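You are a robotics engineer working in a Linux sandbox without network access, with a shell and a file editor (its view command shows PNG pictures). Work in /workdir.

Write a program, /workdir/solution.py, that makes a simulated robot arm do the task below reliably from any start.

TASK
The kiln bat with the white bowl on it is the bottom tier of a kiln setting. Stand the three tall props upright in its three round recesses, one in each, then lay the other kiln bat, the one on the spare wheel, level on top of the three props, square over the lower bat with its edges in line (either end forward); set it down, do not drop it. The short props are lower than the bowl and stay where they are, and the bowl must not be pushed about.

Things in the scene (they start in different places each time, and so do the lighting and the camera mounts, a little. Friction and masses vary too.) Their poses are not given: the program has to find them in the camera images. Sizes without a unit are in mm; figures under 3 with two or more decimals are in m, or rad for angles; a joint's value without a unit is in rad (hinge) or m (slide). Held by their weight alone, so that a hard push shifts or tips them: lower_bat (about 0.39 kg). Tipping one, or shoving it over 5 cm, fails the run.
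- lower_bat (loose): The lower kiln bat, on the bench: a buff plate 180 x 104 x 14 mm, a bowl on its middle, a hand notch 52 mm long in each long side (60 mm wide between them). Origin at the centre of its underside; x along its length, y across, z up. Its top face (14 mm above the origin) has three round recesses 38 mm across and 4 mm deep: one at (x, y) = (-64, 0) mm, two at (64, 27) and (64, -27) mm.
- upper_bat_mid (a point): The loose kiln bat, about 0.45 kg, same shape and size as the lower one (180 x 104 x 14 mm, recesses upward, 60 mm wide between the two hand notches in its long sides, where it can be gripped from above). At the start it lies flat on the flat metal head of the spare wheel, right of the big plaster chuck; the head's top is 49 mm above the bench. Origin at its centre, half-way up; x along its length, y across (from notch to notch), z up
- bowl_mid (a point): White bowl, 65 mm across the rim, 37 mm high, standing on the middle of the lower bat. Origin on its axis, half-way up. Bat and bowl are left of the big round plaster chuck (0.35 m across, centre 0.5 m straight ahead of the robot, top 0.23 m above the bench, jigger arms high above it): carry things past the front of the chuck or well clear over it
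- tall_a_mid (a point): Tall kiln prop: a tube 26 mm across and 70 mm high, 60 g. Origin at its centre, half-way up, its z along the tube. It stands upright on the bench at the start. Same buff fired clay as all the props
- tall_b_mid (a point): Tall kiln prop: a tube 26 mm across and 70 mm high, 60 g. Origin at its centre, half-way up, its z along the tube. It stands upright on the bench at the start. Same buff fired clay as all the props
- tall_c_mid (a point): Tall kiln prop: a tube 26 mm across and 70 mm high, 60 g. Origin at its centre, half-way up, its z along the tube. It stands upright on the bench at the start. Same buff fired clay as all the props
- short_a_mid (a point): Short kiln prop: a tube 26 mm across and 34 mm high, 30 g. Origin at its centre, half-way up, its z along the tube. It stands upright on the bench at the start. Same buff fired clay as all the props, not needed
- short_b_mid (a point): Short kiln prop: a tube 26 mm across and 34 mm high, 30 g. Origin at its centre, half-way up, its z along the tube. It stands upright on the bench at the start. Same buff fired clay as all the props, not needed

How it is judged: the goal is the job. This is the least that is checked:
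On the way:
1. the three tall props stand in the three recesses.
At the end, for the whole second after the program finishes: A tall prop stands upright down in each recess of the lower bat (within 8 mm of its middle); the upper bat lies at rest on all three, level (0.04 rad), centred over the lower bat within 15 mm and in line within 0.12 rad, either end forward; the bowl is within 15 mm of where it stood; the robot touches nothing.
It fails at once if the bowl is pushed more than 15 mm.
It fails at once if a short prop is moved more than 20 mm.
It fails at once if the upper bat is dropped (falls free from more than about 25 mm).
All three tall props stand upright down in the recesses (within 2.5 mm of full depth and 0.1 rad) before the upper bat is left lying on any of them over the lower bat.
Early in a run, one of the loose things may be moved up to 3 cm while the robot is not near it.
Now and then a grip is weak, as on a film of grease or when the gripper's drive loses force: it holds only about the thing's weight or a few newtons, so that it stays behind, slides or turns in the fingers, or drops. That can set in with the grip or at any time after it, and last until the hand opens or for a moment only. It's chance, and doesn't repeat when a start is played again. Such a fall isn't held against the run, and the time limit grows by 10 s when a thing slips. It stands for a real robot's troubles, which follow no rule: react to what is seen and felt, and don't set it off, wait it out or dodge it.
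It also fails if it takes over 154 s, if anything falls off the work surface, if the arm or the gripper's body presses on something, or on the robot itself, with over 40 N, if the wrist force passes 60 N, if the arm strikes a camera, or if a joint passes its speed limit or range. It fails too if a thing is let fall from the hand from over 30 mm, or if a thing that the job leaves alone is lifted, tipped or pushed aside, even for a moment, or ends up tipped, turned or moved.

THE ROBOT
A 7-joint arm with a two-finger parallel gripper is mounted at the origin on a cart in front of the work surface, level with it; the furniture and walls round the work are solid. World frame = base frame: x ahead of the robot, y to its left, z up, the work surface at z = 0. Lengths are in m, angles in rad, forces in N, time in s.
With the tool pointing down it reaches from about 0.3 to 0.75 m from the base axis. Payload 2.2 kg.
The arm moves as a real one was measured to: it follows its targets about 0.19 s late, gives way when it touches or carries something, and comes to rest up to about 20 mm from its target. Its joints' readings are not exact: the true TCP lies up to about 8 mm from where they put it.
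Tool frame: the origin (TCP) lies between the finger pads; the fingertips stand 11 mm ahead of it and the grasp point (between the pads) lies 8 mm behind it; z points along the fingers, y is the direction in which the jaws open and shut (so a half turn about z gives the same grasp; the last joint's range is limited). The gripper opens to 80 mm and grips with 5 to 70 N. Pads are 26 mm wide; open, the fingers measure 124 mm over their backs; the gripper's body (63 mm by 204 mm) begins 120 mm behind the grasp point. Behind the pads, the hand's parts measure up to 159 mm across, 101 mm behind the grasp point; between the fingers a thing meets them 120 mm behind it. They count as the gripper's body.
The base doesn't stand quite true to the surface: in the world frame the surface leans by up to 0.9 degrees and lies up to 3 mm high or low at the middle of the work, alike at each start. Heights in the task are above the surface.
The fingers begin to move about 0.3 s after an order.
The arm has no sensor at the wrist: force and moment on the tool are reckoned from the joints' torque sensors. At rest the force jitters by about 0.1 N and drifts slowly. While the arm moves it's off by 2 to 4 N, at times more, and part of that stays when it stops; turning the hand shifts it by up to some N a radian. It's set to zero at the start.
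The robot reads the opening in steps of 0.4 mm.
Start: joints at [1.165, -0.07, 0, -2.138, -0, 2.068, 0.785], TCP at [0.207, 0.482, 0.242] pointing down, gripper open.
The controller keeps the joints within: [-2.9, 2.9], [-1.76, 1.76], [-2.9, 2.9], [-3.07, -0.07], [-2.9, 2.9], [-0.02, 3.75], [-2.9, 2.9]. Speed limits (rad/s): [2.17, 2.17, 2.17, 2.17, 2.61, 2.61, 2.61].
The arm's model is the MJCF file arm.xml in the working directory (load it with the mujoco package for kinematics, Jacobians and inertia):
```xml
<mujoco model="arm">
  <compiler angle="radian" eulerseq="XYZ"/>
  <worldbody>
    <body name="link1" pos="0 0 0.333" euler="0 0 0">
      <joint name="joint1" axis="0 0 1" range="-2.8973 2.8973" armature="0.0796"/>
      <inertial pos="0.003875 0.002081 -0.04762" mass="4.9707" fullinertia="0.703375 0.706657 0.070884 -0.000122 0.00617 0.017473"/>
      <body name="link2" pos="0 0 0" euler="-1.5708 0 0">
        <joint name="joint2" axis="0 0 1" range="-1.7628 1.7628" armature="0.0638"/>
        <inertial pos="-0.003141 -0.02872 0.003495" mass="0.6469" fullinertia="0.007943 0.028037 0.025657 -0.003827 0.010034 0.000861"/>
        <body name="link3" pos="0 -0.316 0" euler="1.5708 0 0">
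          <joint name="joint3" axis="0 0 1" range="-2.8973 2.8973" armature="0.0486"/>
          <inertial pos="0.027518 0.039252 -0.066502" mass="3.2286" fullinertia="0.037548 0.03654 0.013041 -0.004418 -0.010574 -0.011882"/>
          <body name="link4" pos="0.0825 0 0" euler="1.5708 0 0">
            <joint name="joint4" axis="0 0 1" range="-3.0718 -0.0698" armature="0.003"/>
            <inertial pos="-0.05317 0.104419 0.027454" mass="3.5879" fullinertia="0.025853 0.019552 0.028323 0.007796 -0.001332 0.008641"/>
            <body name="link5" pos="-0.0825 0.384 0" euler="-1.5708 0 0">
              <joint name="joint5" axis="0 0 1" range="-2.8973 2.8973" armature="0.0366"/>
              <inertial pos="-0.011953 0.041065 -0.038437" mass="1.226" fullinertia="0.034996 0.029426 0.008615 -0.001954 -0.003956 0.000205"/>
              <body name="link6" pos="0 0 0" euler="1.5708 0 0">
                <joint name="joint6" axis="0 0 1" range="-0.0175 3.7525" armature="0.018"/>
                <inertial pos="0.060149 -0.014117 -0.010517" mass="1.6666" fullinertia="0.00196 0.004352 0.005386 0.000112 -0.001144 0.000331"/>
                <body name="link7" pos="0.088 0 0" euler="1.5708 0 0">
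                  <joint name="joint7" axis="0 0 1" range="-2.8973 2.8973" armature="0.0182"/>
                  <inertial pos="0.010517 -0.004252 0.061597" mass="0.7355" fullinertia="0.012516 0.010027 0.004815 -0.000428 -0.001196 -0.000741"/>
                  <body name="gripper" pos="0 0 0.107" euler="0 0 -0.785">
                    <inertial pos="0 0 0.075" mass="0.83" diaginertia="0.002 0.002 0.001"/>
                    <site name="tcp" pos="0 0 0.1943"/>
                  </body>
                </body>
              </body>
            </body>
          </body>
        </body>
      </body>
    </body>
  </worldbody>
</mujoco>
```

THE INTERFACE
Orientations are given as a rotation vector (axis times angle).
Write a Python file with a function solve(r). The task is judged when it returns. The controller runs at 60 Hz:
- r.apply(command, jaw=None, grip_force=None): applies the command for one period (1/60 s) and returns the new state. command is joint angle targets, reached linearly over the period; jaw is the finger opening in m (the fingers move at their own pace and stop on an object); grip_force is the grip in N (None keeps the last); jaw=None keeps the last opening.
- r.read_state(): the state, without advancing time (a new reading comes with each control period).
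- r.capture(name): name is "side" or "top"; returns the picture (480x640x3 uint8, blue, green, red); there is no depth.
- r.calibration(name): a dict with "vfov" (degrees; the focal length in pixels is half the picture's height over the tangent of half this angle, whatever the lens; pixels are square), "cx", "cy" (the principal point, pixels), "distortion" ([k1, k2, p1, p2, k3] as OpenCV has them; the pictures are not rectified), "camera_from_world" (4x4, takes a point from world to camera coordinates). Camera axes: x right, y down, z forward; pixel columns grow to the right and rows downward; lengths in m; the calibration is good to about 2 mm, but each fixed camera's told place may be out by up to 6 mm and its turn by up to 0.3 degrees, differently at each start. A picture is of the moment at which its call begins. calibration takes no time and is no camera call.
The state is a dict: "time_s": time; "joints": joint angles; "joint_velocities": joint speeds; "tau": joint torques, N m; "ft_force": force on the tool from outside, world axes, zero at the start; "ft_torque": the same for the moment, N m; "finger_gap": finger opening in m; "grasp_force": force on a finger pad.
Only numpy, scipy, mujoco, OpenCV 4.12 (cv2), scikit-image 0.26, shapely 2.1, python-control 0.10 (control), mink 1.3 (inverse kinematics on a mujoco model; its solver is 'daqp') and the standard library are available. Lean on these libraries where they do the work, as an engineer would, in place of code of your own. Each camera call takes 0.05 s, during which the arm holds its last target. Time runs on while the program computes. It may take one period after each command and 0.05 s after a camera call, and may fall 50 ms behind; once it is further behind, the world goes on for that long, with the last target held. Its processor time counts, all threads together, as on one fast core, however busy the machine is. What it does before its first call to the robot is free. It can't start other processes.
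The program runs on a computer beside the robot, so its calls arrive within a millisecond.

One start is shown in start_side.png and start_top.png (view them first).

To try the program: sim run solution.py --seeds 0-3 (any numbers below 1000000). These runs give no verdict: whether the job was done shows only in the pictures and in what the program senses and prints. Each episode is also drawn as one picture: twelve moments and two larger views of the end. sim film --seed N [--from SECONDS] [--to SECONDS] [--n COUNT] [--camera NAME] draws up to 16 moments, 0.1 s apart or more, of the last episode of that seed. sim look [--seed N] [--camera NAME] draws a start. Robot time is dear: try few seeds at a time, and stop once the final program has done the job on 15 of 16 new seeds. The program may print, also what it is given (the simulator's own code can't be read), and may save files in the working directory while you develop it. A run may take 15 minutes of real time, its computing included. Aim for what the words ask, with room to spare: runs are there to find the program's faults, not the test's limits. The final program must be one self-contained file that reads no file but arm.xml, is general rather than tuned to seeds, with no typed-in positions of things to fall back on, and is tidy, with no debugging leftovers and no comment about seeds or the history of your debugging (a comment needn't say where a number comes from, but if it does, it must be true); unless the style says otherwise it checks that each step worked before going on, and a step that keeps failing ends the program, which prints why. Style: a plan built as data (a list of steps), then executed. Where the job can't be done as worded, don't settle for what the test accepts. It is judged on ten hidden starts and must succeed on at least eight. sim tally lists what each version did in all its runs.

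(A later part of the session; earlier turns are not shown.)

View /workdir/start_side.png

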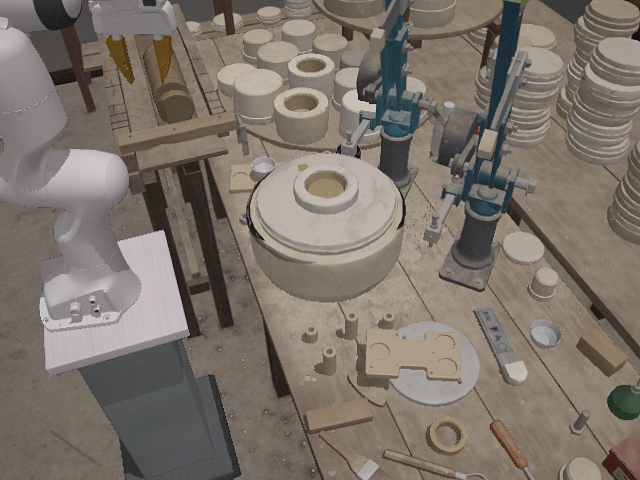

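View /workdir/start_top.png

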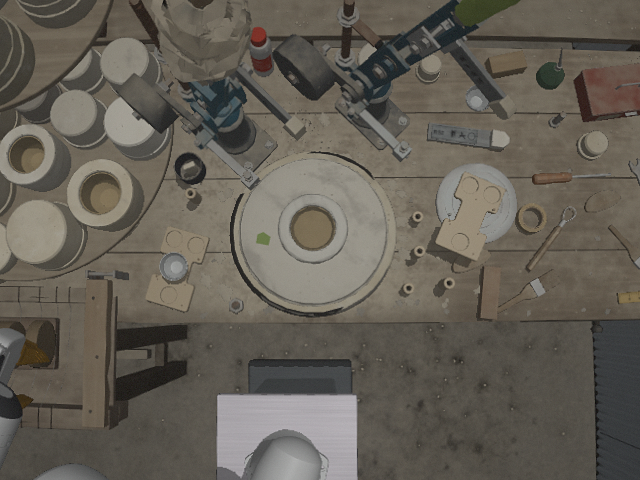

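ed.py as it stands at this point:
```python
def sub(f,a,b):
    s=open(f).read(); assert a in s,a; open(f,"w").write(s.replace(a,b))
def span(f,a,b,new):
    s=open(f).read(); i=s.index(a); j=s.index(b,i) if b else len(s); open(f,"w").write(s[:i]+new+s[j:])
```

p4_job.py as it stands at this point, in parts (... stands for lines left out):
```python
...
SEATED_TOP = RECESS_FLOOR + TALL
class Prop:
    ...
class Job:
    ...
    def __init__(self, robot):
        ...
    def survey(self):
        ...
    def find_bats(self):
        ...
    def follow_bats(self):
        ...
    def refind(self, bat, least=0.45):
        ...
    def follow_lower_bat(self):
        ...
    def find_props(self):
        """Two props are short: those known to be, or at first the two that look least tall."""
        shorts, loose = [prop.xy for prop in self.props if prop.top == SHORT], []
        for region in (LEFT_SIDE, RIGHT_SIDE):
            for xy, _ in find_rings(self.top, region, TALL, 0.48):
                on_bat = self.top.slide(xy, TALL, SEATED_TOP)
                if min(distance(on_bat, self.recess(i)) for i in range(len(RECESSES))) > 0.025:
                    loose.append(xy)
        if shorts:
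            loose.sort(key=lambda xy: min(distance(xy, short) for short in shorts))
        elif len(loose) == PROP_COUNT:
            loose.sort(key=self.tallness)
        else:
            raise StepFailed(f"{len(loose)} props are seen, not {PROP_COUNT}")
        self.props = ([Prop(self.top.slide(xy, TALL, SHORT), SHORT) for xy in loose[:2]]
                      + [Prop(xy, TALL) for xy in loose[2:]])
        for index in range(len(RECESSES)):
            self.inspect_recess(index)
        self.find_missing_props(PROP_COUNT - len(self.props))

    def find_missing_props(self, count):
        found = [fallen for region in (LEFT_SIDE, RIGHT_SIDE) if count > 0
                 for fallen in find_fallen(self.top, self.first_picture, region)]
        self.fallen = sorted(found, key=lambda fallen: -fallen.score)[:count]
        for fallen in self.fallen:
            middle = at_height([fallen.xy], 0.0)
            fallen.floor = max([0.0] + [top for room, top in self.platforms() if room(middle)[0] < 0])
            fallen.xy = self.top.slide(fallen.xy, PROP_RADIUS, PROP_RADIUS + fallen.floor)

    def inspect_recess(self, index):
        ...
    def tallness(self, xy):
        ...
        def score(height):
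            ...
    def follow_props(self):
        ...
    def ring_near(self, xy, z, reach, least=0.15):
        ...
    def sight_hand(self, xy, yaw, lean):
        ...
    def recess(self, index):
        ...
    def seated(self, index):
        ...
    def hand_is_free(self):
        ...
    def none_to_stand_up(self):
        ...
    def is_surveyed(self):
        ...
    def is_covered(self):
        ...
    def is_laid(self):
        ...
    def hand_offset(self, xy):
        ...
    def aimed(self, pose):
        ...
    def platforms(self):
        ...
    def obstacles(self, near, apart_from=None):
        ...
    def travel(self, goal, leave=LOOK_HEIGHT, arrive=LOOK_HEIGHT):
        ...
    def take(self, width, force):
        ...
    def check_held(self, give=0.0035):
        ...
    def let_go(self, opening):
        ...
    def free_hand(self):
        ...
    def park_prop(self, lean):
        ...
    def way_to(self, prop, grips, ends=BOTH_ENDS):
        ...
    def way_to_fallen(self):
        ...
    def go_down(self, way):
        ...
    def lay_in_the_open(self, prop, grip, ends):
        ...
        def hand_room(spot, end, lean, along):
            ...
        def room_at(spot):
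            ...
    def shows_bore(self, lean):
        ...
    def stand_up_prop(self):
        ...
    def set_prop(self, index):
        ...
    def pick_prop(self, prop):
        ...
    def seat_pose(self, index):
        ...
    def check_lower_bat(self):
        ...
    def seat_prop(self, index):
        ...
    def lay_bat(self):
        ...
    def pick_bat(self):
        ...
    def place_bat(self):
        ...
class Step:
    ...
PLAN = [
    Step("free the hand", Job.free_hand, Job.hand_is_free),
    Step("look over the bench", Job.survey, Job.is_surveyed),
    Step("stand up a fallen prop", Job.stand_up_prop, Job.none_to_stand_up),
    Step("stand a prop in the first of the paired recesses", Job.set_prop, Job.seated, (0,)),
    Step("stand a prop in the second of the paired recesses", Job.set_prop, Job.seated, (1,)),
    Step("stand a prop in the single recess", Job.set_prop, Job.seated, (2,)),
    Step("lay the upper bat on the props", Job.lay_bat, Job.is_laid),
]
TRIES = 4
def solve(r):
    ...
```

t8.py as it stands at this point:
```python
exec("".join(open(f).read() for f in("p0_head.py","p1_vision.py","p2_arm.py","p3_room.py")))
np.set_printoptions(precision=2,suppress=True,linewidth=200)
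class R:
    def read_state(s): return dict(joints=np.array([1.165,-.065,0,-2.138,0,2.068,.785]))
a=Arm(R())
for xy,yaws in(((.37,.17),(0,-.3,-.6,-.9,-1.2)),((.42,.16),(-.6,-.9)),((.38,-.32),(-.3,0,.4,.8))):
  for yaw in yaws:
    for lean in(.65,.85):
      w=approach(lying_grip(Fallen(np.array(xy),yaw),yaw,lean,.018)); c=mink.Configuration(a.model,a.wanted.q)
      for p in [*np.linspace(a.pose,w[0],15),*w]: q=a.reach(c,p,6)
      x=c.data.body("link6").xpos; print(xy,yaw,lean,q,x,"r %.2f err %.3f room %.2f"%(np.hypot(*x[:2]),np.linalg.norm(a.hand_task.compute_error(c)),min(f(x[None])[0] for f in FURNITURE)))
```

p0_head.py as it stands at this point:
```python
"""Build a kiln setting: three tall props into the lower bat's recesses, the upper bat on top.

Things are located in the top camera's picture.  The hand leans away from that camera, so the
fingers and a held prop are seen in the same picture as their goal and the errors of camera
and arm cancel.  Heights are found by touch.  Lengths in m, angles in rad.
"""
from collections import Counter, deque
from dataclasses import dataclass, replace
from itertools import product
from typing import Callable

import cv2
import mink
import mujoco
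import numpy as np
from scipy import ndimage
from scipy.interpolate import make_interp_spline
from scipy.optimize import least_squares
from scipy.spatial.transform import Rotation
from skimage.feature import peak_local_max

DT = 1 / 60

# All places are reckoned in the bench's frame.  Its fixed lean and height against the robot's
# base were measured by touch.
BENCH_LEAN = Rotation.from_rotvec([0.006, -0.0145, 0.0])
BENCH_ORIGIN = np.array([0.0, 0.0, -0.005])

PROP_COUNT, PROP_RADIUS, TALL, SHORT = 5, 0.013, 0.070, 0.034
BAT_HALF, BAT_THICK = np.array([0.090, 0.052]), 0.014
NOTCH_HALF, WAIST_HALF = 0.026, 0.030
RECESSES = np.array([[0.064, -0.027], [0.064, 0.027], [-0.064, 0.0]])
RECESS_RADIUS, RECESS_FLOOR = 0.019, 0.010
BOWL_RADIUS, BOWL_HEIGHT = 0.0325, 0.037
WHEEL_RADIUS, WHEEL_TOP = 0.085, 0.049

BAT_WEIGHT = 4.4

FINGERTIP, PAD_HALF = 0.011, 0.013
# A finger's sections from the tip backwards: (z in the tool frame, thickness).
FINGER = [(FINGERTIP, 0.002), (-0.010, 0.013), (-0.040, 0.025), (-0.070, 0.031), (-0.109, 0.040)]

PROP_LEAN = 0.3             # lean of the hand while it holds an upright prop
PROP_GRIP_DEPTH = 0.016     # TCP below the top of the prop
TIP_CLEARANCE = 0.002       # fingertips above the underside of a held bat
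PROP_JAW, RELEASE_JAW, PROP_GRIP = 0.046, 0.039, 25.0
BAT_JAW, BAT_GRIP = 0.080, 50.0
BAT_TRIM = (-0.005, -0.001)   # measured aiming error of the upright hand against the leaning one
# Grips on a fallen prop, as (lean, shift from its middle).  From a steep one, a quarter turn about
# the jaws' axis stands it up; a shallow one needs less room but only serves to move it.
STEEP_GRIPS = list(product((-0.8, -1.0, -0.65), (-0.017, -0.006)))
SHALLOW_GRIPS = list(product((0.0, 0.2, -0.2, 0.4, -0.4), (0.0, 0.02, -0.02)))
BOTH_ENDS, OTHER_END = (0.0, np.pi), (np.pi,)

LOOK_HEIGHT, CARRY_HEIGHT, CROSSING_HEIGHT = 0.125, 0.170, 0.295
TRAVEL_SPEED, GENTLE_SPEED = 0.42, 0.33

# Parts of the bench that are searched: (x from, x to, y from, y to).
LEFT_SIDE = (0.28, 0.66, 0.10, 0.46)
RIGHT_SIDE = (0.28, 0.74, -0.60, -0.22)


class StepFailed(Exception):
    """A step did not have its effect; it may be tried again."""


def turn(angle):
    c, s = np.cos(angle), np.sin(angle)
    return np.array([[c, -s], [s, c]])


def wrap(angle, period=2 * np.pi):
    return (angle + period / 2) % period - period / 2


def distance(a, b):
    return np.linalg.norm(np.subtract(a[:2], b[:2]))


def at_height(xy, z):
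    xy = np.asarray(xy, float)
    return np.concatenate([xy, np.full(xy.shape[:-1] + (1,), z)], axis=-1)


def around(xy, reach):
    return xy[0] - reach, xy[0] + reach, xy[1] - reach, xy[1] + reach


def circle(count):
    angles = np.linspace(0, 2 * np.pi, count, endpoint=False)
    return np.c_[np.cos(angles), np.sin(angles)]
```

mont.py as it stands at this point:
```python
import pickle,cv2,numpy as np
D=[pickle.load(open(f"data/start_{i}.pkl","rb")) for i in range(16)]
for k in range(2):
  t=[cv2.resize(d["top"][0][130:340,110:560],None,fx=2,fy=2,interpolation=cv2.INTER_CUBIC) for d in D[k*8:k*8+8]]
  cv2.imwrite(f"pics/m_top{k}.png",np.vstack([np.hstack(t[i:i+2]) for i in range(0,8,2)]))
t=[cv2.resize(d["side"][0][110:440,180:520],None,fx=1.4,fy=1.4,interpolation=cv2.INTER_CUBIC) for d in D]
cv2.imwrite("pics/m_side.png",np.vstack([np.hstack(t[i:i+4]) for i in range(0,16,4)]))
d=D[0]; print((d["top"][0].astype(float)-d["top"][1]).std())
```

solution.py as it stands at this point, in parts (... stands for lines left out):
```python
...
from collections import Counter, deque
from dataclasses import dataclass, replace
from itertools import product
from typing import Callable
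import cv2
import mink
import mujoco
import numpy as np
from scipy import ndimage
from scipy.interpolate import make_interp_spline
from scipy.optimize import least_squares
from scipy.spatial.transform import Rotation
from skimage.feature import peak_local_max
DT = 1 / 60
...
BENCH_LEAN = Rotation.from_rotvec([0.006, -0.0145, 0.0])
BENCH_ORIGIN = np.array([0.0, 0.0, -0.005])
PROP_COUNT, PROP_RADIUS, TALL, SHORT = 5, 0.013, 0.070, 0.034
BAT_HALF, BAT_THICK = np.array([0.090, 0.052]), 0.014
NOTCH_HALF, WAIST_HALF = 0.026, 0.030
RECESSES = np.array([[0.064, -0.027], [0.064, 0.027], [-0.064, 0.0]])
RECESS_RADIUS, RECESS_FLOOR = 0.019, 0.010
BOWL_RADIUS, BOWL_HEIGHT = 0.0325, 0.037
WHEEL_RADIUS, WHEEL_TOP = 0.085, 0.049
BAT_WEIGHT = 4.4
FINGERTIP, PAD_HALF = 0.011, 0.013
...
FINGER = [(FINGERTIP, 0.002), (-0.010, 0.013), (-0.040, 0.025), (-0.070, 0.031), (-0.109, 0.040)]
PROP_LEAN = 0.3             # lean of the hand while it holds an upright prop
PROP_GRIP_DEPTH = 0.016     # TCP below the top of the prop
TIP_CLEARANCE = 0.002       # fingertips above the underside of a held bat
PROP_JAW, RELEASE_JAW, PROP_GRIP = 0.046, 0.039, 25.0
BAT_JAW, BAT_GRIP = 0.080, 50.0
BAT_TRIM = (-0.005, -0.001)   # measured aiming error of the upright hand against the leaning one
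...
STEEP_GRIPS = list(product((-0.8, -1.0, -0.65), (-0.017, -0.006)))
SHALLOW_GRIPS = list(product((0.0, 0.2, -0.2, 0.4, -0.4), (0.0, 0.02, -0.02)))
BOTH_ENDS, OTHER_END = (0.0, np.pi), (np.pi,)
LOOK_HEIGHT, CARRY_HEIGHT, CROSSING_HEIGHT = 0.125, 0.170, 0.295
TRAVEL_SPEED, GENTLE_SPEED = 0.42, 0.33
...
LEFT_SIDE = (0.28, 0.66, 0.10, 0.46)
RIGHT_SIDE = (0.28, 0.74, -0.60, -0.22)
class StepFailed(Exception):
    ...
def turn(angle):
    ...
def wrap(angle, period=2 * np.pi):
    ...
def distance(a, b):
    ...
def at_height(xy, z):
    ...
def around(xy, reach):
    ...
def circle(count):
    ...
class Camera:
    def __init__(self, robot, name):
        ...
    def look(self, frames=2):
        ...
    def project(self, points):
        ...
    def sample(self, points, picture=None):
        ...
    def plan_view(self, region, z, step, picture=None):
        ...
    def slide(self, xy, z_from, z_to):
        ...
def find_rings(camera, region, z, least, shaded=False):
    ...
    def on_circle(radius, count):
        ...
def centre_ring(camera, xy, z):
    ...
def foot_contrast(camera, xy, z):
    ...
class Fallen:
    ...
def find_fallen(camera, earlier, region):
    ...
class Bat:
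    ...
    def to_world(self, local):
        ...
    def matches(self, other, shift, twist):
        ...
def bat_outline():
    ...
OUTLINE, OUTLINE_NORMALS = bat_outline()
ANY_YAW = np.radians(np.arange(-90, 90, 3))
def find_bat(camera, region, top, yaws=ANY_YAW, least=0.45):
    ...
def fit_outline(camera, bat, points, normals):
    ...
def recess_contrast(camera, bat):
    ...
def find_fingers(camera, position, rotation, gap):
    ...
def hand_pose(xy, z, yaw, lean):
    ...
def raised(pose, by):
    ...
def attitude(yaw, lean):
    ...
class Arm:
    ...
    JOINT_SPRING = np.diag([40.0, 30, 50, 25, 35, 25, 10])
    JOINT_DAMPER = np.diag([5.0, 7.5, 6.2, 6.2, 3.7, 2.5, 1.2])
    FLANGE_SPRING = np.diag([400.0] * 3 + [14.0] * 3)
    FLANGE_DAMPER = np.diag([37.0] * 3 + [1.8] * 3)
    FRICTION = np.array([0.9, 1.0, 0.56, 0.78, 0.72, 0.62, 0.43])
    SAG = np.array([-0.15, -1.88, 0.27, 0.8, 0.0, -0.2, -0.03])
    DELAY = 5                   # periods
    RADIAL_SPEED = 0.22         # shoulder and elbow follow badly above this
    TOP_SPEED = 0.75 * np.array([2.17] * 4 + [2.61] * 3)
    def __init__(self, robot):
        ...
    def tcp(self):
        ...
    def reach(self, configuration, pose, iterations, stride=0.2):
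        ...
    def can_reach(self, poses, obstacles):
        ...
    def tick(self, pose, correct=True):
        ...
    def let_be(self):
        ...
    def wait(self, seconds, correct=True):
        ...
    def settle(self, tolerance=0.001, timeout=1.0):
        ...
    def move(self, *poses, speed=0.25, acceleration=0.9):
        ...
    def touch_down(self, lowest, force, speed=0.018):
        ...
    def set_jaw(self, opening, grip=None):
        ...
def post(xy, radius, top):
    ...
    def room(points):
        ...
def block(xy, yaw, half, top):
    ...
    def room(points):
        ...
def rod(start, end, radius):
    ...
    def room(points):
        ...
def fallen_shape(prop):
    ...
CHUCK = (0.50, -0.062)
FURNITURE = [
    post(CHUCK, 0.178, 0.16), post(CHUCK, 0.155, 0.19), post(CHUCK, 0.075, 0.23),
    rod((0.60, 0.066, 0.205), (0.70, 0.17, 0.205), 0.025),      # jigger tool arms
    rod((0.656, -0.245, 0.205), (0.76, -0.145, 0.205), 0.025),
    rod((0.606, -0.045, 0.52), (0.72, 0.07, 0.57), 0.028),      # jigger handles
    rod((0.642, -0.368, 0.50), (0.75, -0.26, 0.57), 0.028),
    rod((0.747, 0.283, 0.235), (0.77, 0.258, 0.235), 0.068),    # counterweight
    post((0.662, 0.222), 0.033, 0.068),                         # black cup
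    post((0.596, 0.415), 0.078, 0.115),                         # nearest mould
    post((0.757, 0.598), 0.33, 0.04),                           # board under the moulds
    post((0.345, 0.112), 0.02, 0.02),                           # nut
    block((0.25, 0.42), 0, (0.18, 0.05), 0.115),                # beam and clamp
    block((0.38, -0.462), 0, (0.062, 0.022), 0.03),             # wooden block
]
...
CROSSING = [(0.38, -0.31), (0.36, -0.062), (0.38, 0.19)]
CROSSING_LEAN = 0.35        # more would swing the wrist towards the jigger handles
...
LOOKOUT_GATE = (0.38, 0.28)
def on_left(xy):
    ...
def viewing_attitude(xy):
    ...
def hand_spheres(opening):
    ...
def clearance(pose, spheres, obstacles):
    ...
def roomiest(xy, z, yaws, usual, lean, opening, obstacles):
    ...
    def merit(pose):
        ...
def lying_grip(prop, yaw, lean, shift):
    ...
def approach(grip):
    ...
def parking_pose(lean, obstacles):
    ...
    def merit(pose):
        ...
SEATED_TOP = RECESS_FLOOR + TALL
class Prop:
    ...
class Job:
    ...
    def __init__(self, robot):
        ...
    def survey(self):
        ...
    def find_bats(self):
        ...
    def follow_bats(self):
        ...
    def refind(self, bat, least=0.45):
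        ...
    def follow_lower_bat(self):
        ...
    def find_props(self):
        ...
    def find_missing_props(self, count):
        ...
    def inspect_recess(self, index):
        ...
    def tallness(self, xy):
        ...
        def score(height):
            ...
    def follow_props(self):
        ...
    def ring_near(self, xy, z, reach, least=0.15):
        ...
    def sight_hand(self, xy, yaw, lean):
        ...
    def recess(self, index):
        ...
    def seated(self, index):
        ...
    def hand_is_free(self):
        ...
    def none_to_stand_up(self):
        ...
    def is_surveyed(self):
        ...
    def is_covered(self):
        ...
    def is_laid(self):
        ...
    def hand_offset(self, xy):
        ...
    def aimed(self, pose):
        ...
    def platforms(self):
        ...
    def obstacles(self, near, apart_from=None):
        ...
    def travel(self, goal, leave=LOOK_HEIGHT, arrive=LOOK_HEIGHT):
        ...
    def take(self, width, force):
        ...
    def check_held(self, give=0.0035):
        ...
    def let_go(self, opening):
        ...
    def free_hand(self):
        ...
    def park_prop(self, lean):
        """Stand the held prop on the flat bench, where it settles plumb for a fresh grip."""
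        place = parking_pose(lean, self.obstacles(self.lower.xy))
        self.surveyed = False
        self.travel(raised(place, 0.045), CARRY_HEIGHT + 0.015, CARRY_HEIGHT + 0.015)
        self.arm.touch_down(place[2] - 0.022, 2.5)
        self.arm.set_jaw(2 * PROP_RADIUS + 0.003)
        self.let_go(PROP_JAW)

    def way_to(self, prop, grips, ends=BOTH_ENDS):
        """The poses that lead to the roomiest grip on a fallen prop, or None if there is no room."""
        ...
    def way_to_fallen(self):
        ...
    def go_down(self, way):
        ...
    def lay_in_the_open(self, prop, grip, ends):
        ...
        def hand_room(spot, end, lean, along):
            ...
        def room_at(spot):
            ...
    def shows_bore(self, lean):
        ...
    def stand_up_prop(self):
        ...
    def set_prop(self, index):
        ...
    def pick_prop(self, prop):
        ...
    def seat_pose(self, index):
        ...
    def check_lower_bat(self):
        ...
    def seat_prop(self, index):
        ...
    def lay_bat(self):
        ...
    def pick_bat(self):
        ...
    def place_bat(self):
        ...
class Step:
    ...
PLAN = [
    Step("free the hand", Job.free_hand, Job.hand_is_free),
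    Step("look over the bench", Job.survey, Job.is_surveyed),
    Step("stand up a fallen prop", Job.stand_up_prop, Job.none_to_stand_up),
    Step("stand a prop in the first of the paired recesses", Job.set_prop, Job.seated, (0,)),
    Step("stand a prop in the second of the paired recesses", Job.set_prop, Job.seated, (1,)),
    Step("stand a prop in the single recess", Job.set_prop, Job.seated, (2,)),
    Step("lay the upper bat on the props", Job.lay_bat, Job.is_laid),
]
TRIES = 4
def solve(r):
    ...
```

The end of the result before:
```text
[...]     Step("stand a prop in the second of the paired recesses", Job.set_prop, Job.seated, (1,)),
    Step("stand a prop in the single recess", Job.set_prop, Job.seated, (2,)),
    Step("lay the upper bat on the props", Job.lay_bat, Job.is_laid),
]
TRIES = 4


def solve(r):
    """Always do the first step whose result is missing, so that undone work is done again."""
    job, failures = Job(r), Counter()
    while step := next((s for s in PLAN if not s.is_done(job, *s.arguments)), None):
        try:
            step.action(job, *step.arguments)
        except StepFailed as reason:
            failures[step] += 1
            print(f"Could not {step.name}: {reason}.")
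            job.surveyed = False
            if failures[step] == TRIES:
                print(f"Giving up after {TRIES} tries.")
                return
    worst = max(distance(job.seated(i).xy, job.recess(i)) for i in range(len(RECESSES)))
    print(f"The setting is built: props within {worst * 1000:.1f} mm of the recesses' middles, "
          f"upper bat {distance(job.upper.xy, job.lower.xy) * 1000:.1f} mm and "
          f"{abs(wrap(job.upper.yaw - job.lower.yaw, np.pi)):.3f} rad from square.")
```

```bash
cd /workdir; python - <<'E'
from ed import *
J="p4_job.py"
span(J,"        shorts, loose = [prop.xy","        if shorts:",'''        shorts = [prop.xy for prop in self.props if prop.top == SHORT]
        loose = [xy for region in (LEFT_SIDE, RIGHT_SIDE)
                 for xy, _ in find_rings(self.top, region, TALL, 0.48)
                 if min(distance(self.top.slide(xy, TALL, SEATED_TOP), place)
                        for place in self.lower.to_world(RECESSES)) > 0.025]
        standing = sum(prop.top <= TALL for prop in self.props) if shorts else PROP_COUNT
        if len(loose) < standing:
            loose += self.shaded_rings(loose)[:standing - len(loose)]
''')
sub(J,"    def find_missing_props",'''    def shaded_rings(self, known):
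        """Rings on the open bench that a shadow has dimmed, best first."""
        things = FURNITURE + [room for room, _ in self.platforms()]
        rings = [ring for region in (LEFT_SIDE, RIGHT_SIDE)
                 for ring in find_rings(self.top, region, TALL, 0.33, shaded=True)]
        return [xy for xy, _ in sorted(rings, key=lambda ring: -ring[1])
                if PROP_RANGE[0] < xy[0] < PROP_RANGE[1]
                and all(distance(xy, other) > 0.025 for other in known)
                and min(room(at_height([xy], 0.0))[0] for room in things) > 0.002]

    def find_missing_props''')
sub("p0_head.py","-0.60, -0.22)\n","-0.60, -0.22)\nPROP_RANGE = (0.33, 0.66)   # x from the bench's front edge to the jiggers\n")
sub("p0_head.py","0.049\n\nBAT_WEIGHT","0.049\nBAT_WEIGHT")
sub("p0_head.py","leaning one\n# Grips","leaning one\n\n# Grips")
sub("p0_head.py","base were measured by touch.","base were estimated from touches on this bench.")
E
cat > t9.py <<'E'
import pickle
exec("".join(open(f).read() for f in("p0_head.py","p1_vision.py","p2_arm.py","p3_room.py","p4_job.py")))
def dbg(*a):pass
class R:
    def __init__(s,d): s.d=d;s.i=0
    def calibration(s,n): return s.d[n+"_cal"]
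    def capture(s,n): s.i+=1; return s.d[n][s.i%3]
    def read_state(s): return s.d["state"]
for i in range(16):
    j=Job(R(pickle.load(open(f"data/start_{i}.pkl","rb")))); j.survey()
    print(i,len(j.shaded_rings([])),[x.round(3) for x in j.shaded_rings([p.xy for p in j.props])])
E
python t9.py
```

```text
0 5 []
1 9 [array([0.589, 0.103]), array([0.506, 0.123]), array([ 0.423, -0.424]), array([ 0.624, -0.547])]
2 7 [array([0.555, 0.114]), array([0.598, 0.098])]
3 7 [array([ 0.33 , -0.429]), array([ 0.629, -0.563])]
4 8 [array([ 0.617, -0.554]), array([0.543, 0.113]), array([ 0.422, -0.43 ])]
5 10 [array([ 0.426, -0.431]), array([ 0.626, -0.556]), array([0.654, 0.182]), array([ 0.428, -0.531])]
6 5 []
7 8 [array([ 0.431, -0.432]), array([ 0.632, -0.555]), array([ 0.334, -0.421])]
8 6 [array([ 0.626, -0.559])]
9 8 [array([ 0.431, -0.531]), array([ 0.632, -0.556]), array([0.531, 0.118])]
10 5 []
11 5 []
12 8 [array([0.593, 0.1  ]), array([ 0.425, -0.428]), array([0.521, 0.119])]
13 5 []
14 8 [array([0.59 , 0.105]), array([0.547, 0.12 ]), array([0.506, 0.123])]
15 5 []
```

```bash
cd /workdir; python - <<'E'
from ed import *
J="p4_job.py"
sub(J,'''            loose += self.shaded_rings(loose)[:standing - len(loose)]
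''','''            dim = [xy for xy in self.shaded_rings(loose)
                   if not shorts or min(distance(xy, prop.xy) for prop in self.props) < 0.035]
            loose += dim[:standing - len(loose)]
''')
sub(J,"        self.let_go(PROP_JAW)\n\n    def way_to(","        self.let_go(PROP_JAW)\n        self.props.append(Prop(place[:2] + self.hand_offset(place), TALL))\n\n    def way_to(")
E
cat p[0-4]_*.py | grep -v 'dbg(' > solution.py; sim run solution.py --seeds 100-107 | sed 's/peaks.*limit)//' | tee fin1.txt
```

```text
seed 100: ran (74.05 s, 0.75 s of it while the program computed)
  : {'wrist_N': 5.95, 'joint_speed': 0.5}
  printed:
    The setting is built: props within 1.5 mm of the recesses' middles, upper bat 0.3 mm and 0.001 rad from square.
seed 101: ran (70.16 s, 0.66 s of it while the program computed)
  : {'wrist_N': 6.91, 'joint_speed': 0.51}
  printed:
    The setting is built: props within 1.0 mm of the recesses' middles, upper bat 1.9 mm and 0.006 rad from square.
seed 102: ran (70.42 s, 0.68 s of it while the program computed)
  : {'wrist_N': 6.1, 'joint_speed': 0.6}
  printed:
    The setting is built: props within 3.0 mm of the recesses' middles, upper bat 0.8 mm and 0.005 rad from square.
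seed 103: ran (69.86 s, 0.68 s of it while the program computed)
  : {'wrist_N': 7.23, 'joint_speed': 0.64}
  printed:
    The setting is built: props within 2.3 mm of the recesses' middles, upper bat 2.0 mm and 0.003 rad from square.
seed 104: ran (69.98 s, 0.63 s of it while the program computed)
  : {'wrist_N': 6.89, 'joint_speed': 0.67}
  printed:
    The setting is built: props within 1.4 mm of the recesses' middles, upper bat 0.5 mm and 0.008 rad from square.
seed 105: ran (73.68 s, 0.69 s of it while the program computed)
  : {'wrist_N': 7.3, 'joint_speed': 0.5}
  printed:
    The setting is built: props within 1.6 mm of the recesses' middles, upper bat 2.2 mm and 0.007 rad from square.
seed 106: ran (73.43 s, 0.71 s of it while the program computed)
  : {'wrist_N': 7.84, 'joint_speed': 0.5}
  printed:
    The setting is built: props within 1.9 mm of the recesses' middles, upper bat 0.7 mm and 0.008 rad from square.
seed 107: ran (73.76 s, 0.72 s of it while the program computed)
  : {'wrist_N': 7.64, 'joint_speed': 0.5}
  printed:
    The setting is built: props within 1.1 mm of the recesses' middles, upper bat 1.0 mm and 0.000 rad from square.
seed 100 drawn, picture: /workdir/pics/film_56_100.png
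seed 101 drawn, picture: /workdir/pics/film_56_101.png
seed 102 drawn, picture: /workdir/pics/film_56_102.png
seed 103 drawn, picture: /workdir/pics/film_56_103.png
seed 104 drawn, picture: /workdir/pics/film_56_104.png
seed 105 drawn, picture: /workdir/pics/film_56_105.png
seed 106 drawn, picture: /workdir/pics/film_56_106.png
seed 107 drawn, picture: /workdir/pics/film_56_107.png
8 run
```

```bash
cd /workdir; sim run solution.py --seeds 108-115 | sed 's/peaks.*limit)//' | tee fin2.txt | grep -v printed; python - <<'E'
import cv2,glob,numpy as np
T=[];S=[]
for s in range(100,116):
    im=cv2.imread(glob.glob(f"pics/film_*_{s}.png")[0]); t=im[675+130:675+310,110:510]; sd=im[675+115:675+205,600+185:600+300]
    v=np.hstack([cv2.resize(t,(600,270),interpolation=cv2.INTER_CUBIC),cv2.resize(sd,(345,270),interpolation=cv2.INTER_CUBIC)]); cv2.putText(v,str(s),(5,22),0,.8,(0,255,255),2); T.append(v)
cv2.imwrite("pics/c.png",np.vstack([np.hstack(T[i:i+2]) for i in range(0,16,2)]))
E
```

View /workdir/pics/c.png

```text
seed 108: ran (73.72 s, 0.73 s of it while the program computed)
  : {'wrist_N': 6.41, 'joint_speed': 0.5}
    The setting is built: props within 1.1 mm of the recesses' middles, upper bat 0.8 mm and 0.003 rad from square.
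seed 109: ran (73.58 s, 0.66 s of it while the program computed)
  : {'wrist_N': 6.97, 'joint_speed': 0.5}
    The setting is built: props within 0.8 mm of the recesses' middles, upper bat 0.6 mm and 0.009 rad from square.
seed 110: ran (70.59 s, 0.66 s of it while the program computed)
  : {'wrist_N': 6.6, 'joint_speed': 0.7}
    The setting is built: props within 1.3 mm of the recesses' middles, upper bat 0.7 mm and 0.007 rad from square.
seed 111: ran (71.27 s, 0.65 s of it while the program computed)
  : {'wrist_N': 7.75, 'joint_speed': 0.7}
    The setting is built: props within 3.7 mm of the recesses' middles, upper bat 1.5 mm and 0.007 rad from square.
seed 112: ran (84.69 s, 0.82 s of it while the program computed)
  : {'wrist_N': 7.44, 'joint_speed': 0.64}
    Could not lay the upper bat on the props: it slipped in the fingers.
    The setting is built: props within 2.3 mm of the recesses' middles, upper bat 1.1 mm and 0.002 rad from square.
seed 113: ran (69.97 s, 0.58 s of it while the program computed)
  : {'wrist_N': 8.02, 'joint_speed': 0.7}
    The setting is built: props within 1.2 mm of the recesses' middles, upper bat 2.1 mm and 0.005 rad from square.
seed 114: ran (74.13 s, 0.66 s of it while the program computed)
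  : {'wrist_N': 6.94, 'joint_speed': 0.5}
    The setting is built: props within 2.0 mm of the recesses' middles, upper bat 0.5 mm and 0.003 rad from square.
seed 115: ran (69.22 s, 0.58 s of it while the program computed)
  : {'wrist_N': 6.0, 'joint_speed': 0.64}
    The setting is built: props within 1.2 mm of the recesses' middles, upper bat 1.6 mm and 0.002 rad from square.
seed 108 drawn, picture: /workdir/pics/film_64_108.png
seed 109 drawn, picture: /workdir/pics/film_64_109.png
seed 110 drawn, picture: /workdir/pics/film_64_110.png
seed 111 drawn, picture: /workdir/pics/film_64_111.png
seed 112 drawn, picture: /workdir/pics/film_64_112.png
seed 113 drawn, picture: /workdir/pics/film_64_113.png
seed 114 drawn, picture: /workdir/pics/film_64_114.png
seed 115 drawn, picture: /workdir/pics/film_64_115.png
8 run
```

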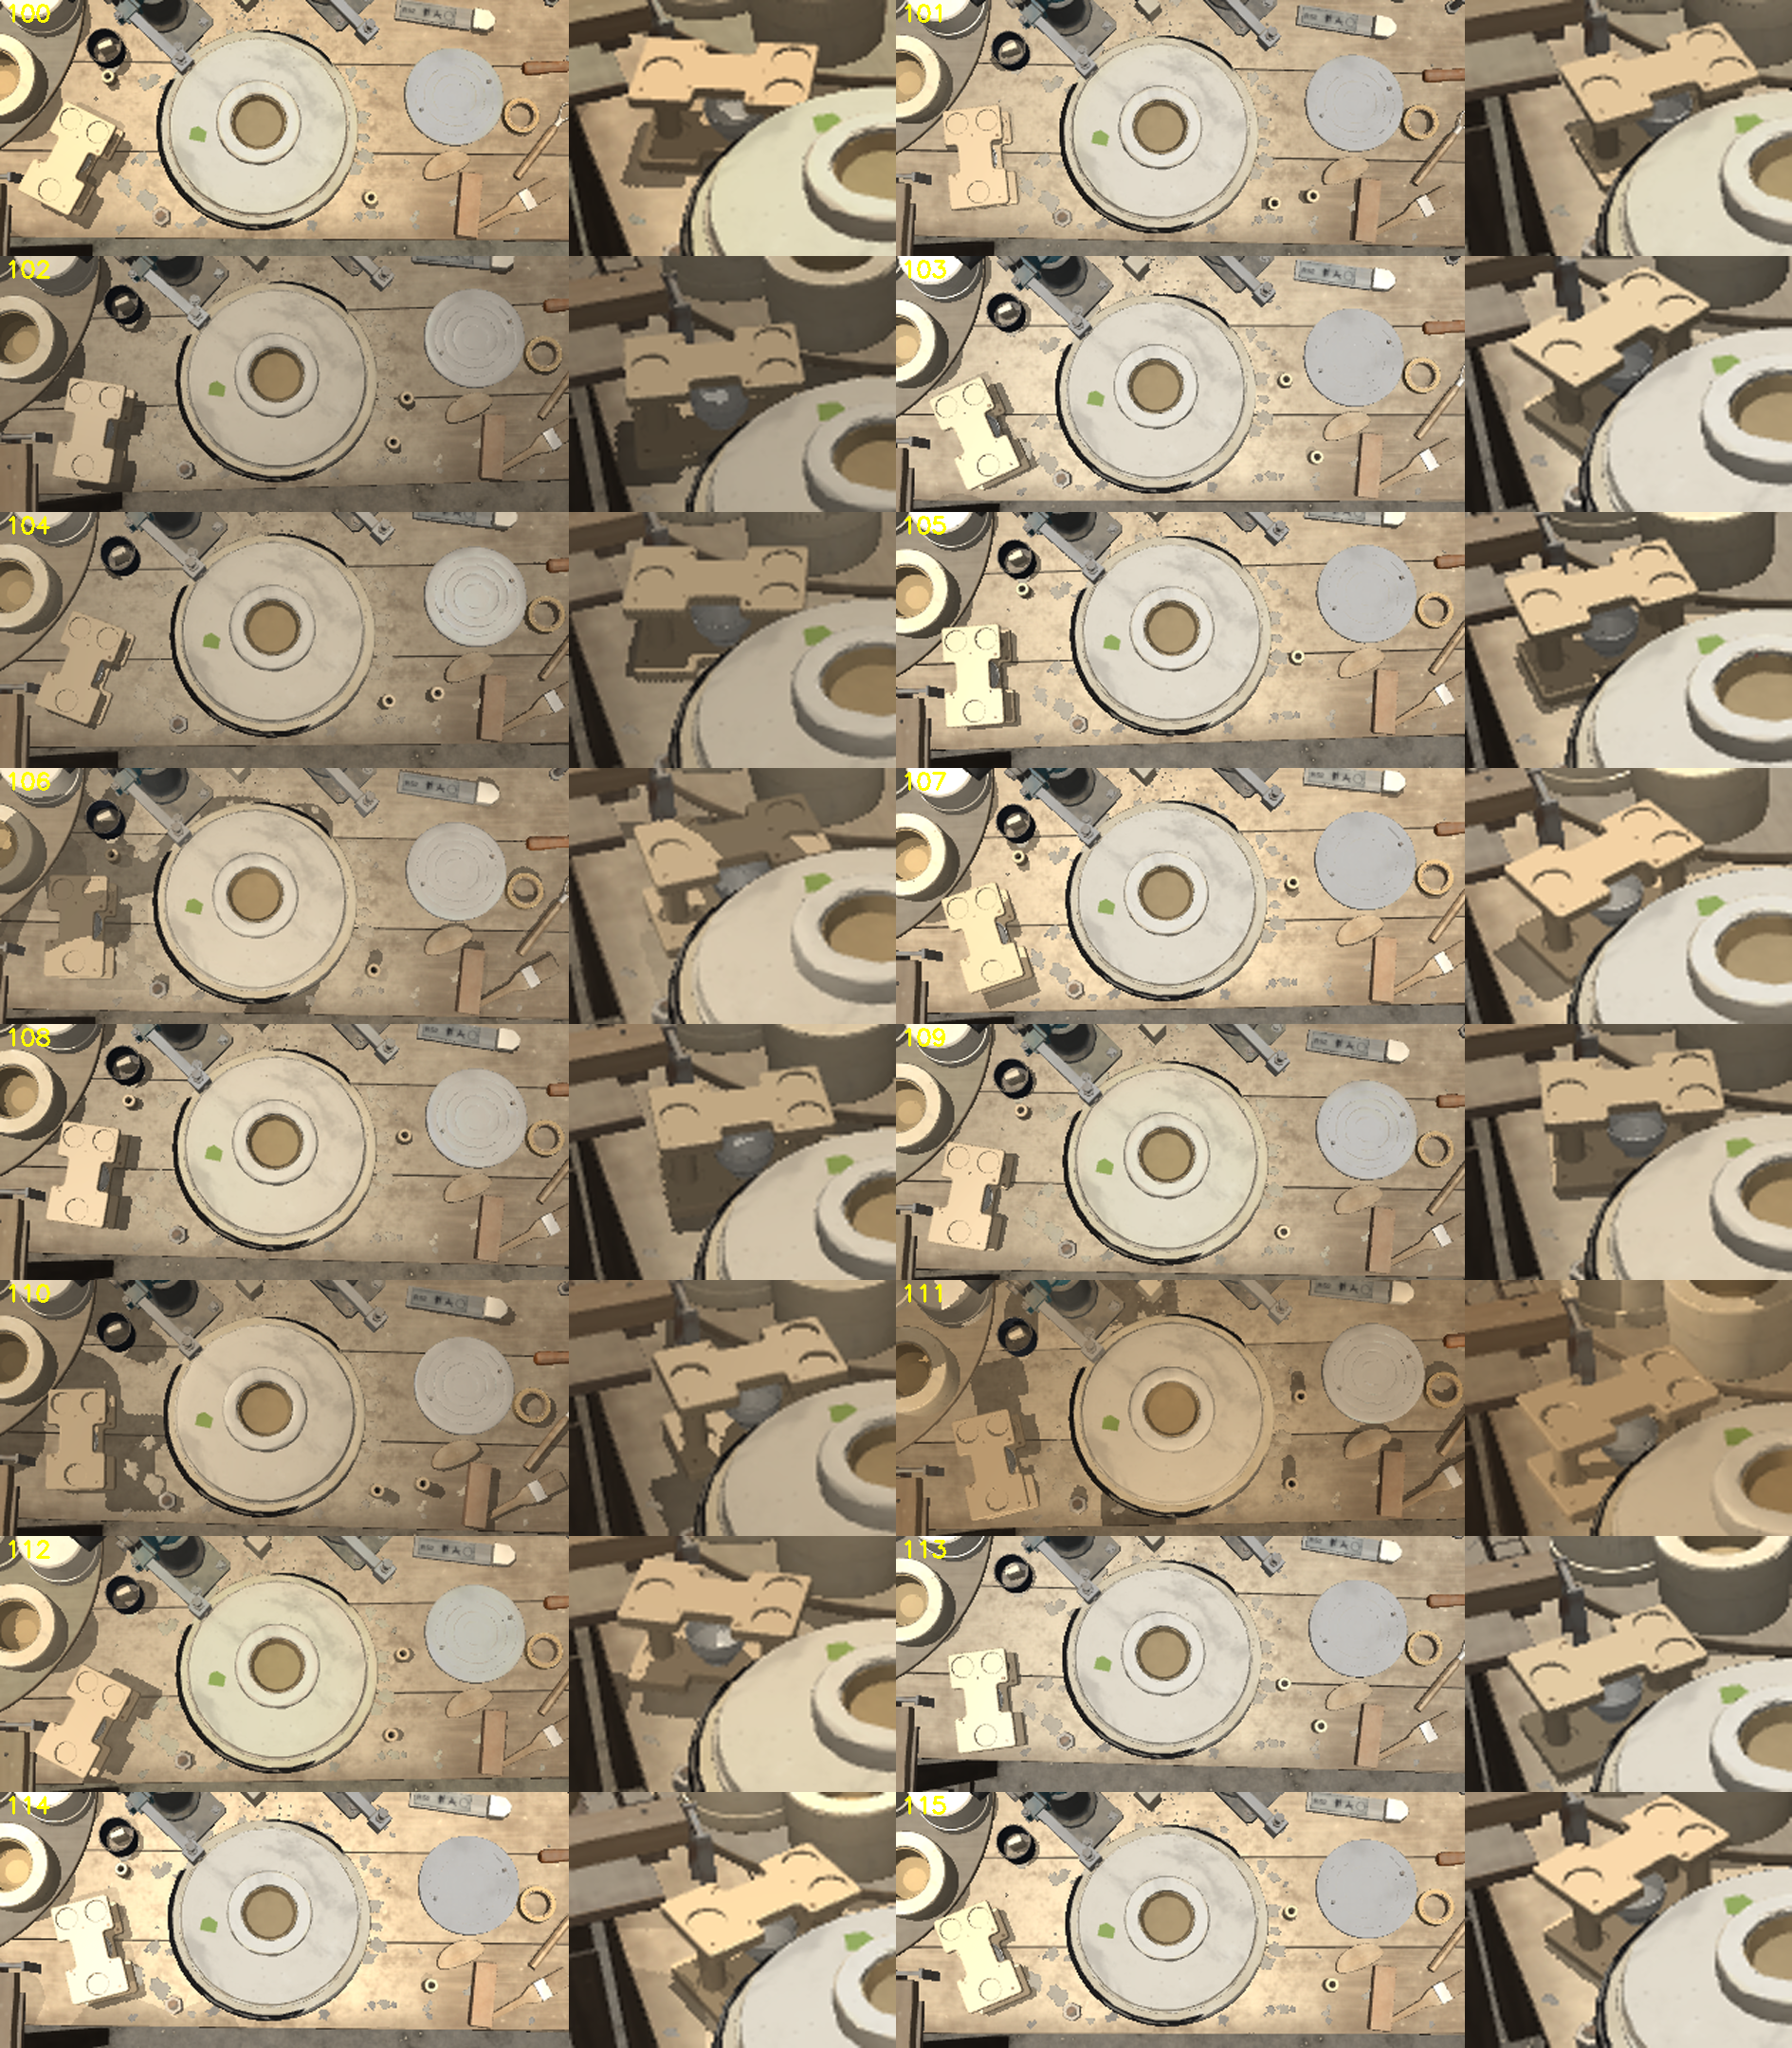

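```bash
cd /workdir; sim film --seed 112 --from 57 --to 63 --n 12 --camera side; cp $(ls -t pics/part_*112.png | head -1) pics/c.png; grep -nEi "dbg|seed|pickle|open\(" solution.py; sim tally | cut -c1-220
```

View /workdir/pics/c.png

```text
picture: /workdir/pics/part_2_112.png
931:    def lay_in_the_open(self, prop, grip, ends):
984:            prop, way = self.lay_in_the_open(prop, way[-1], OTHER_END if steep else BOTH_ENDS)
version 1, grab.py: 16 runs, on seeds 0-15; peak wrist force 0 N, highest fall 0 mm, largest shift of a thing to be left alone 0 mm
version 2, e1.py: 1 runs, on seeds 8; peak wrist force 2 N, highest fall 0 mm, largest shift of a thing to be left alone 0 mm
version 3, dev.py: 2 runs, on seeds 8-9; peak wrist force 5 N, highest fall 0 mm, largest shift of a thing to be left alone 0 mm
version 4, dev.py: 4 runs, on seeds 8-11; peak wrist force 7 N, highest fall 0 mm, largest shift of a thing to be left alone 0 mm
version 5, dev.py: 8 runs, on seeds 0-7; peak wrist force 11 N, highest fall 0 mm, largest shift of a thing to be left alone 0 mm
version 6, dev.py: 4 runs, on seeds 2,12-14; peak wrist force 18 N, highest fall 143 mm, largest shift of a thing to be left alone 14 mm
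version 7, dev.py: 4 runs, on seeds 2,12-14; peak wrist force 12 N, highest fall 729 mm, largest shift of a thing to be left alone 0 mm
version 8, dev.py: 4 runs, on seeds 2,13-15; peak wrist force 10 N, highest fall 131 mm, largest shift of a thing to be left alone 19 mm
version 9, dev.py: 3 runs, on seeds 0,2,4; peak wrist force 17 N, highest fall 0 mm, largest shift of a thing to be left alone 0 mm
version 10, dev.py: 2 runs, on seeds 2,4; peak wrist force 8 N, highest fall 0 mm, largest shift of a thing to be left alone 0 mm
version 11, solution.py as it stands: 16 runs, on seeds 100-115; peak wrist force 8 N, highest fall 0 mm, largest shift of a thing to be left alone 0 mm
```

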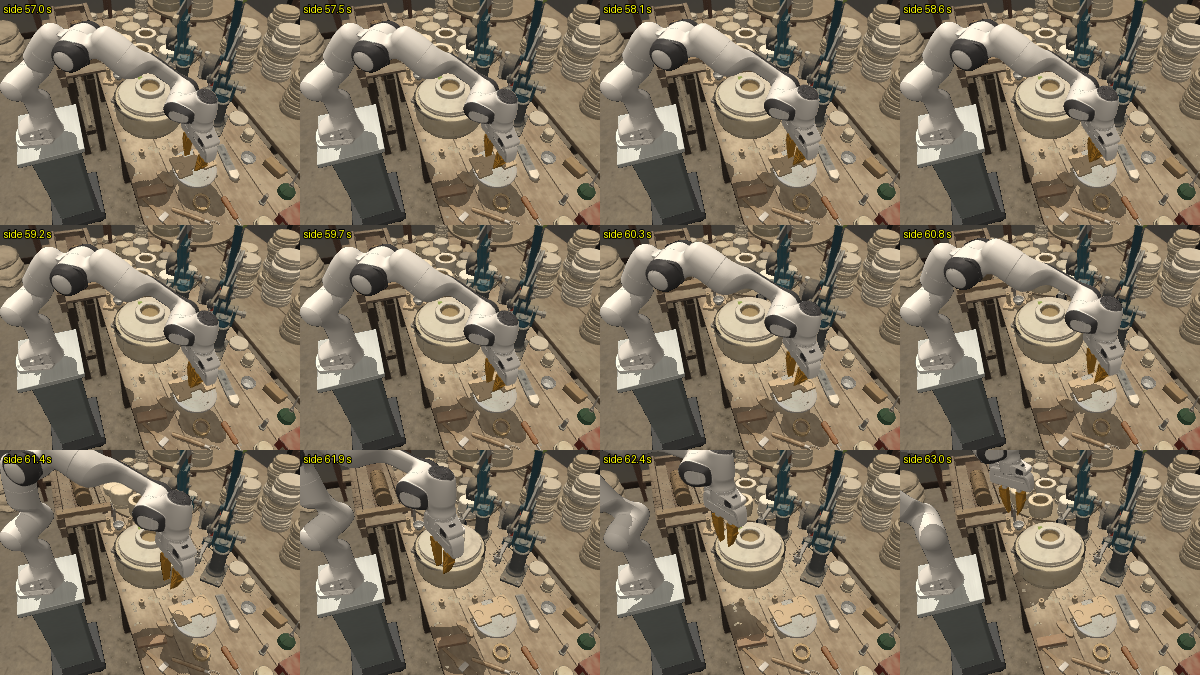

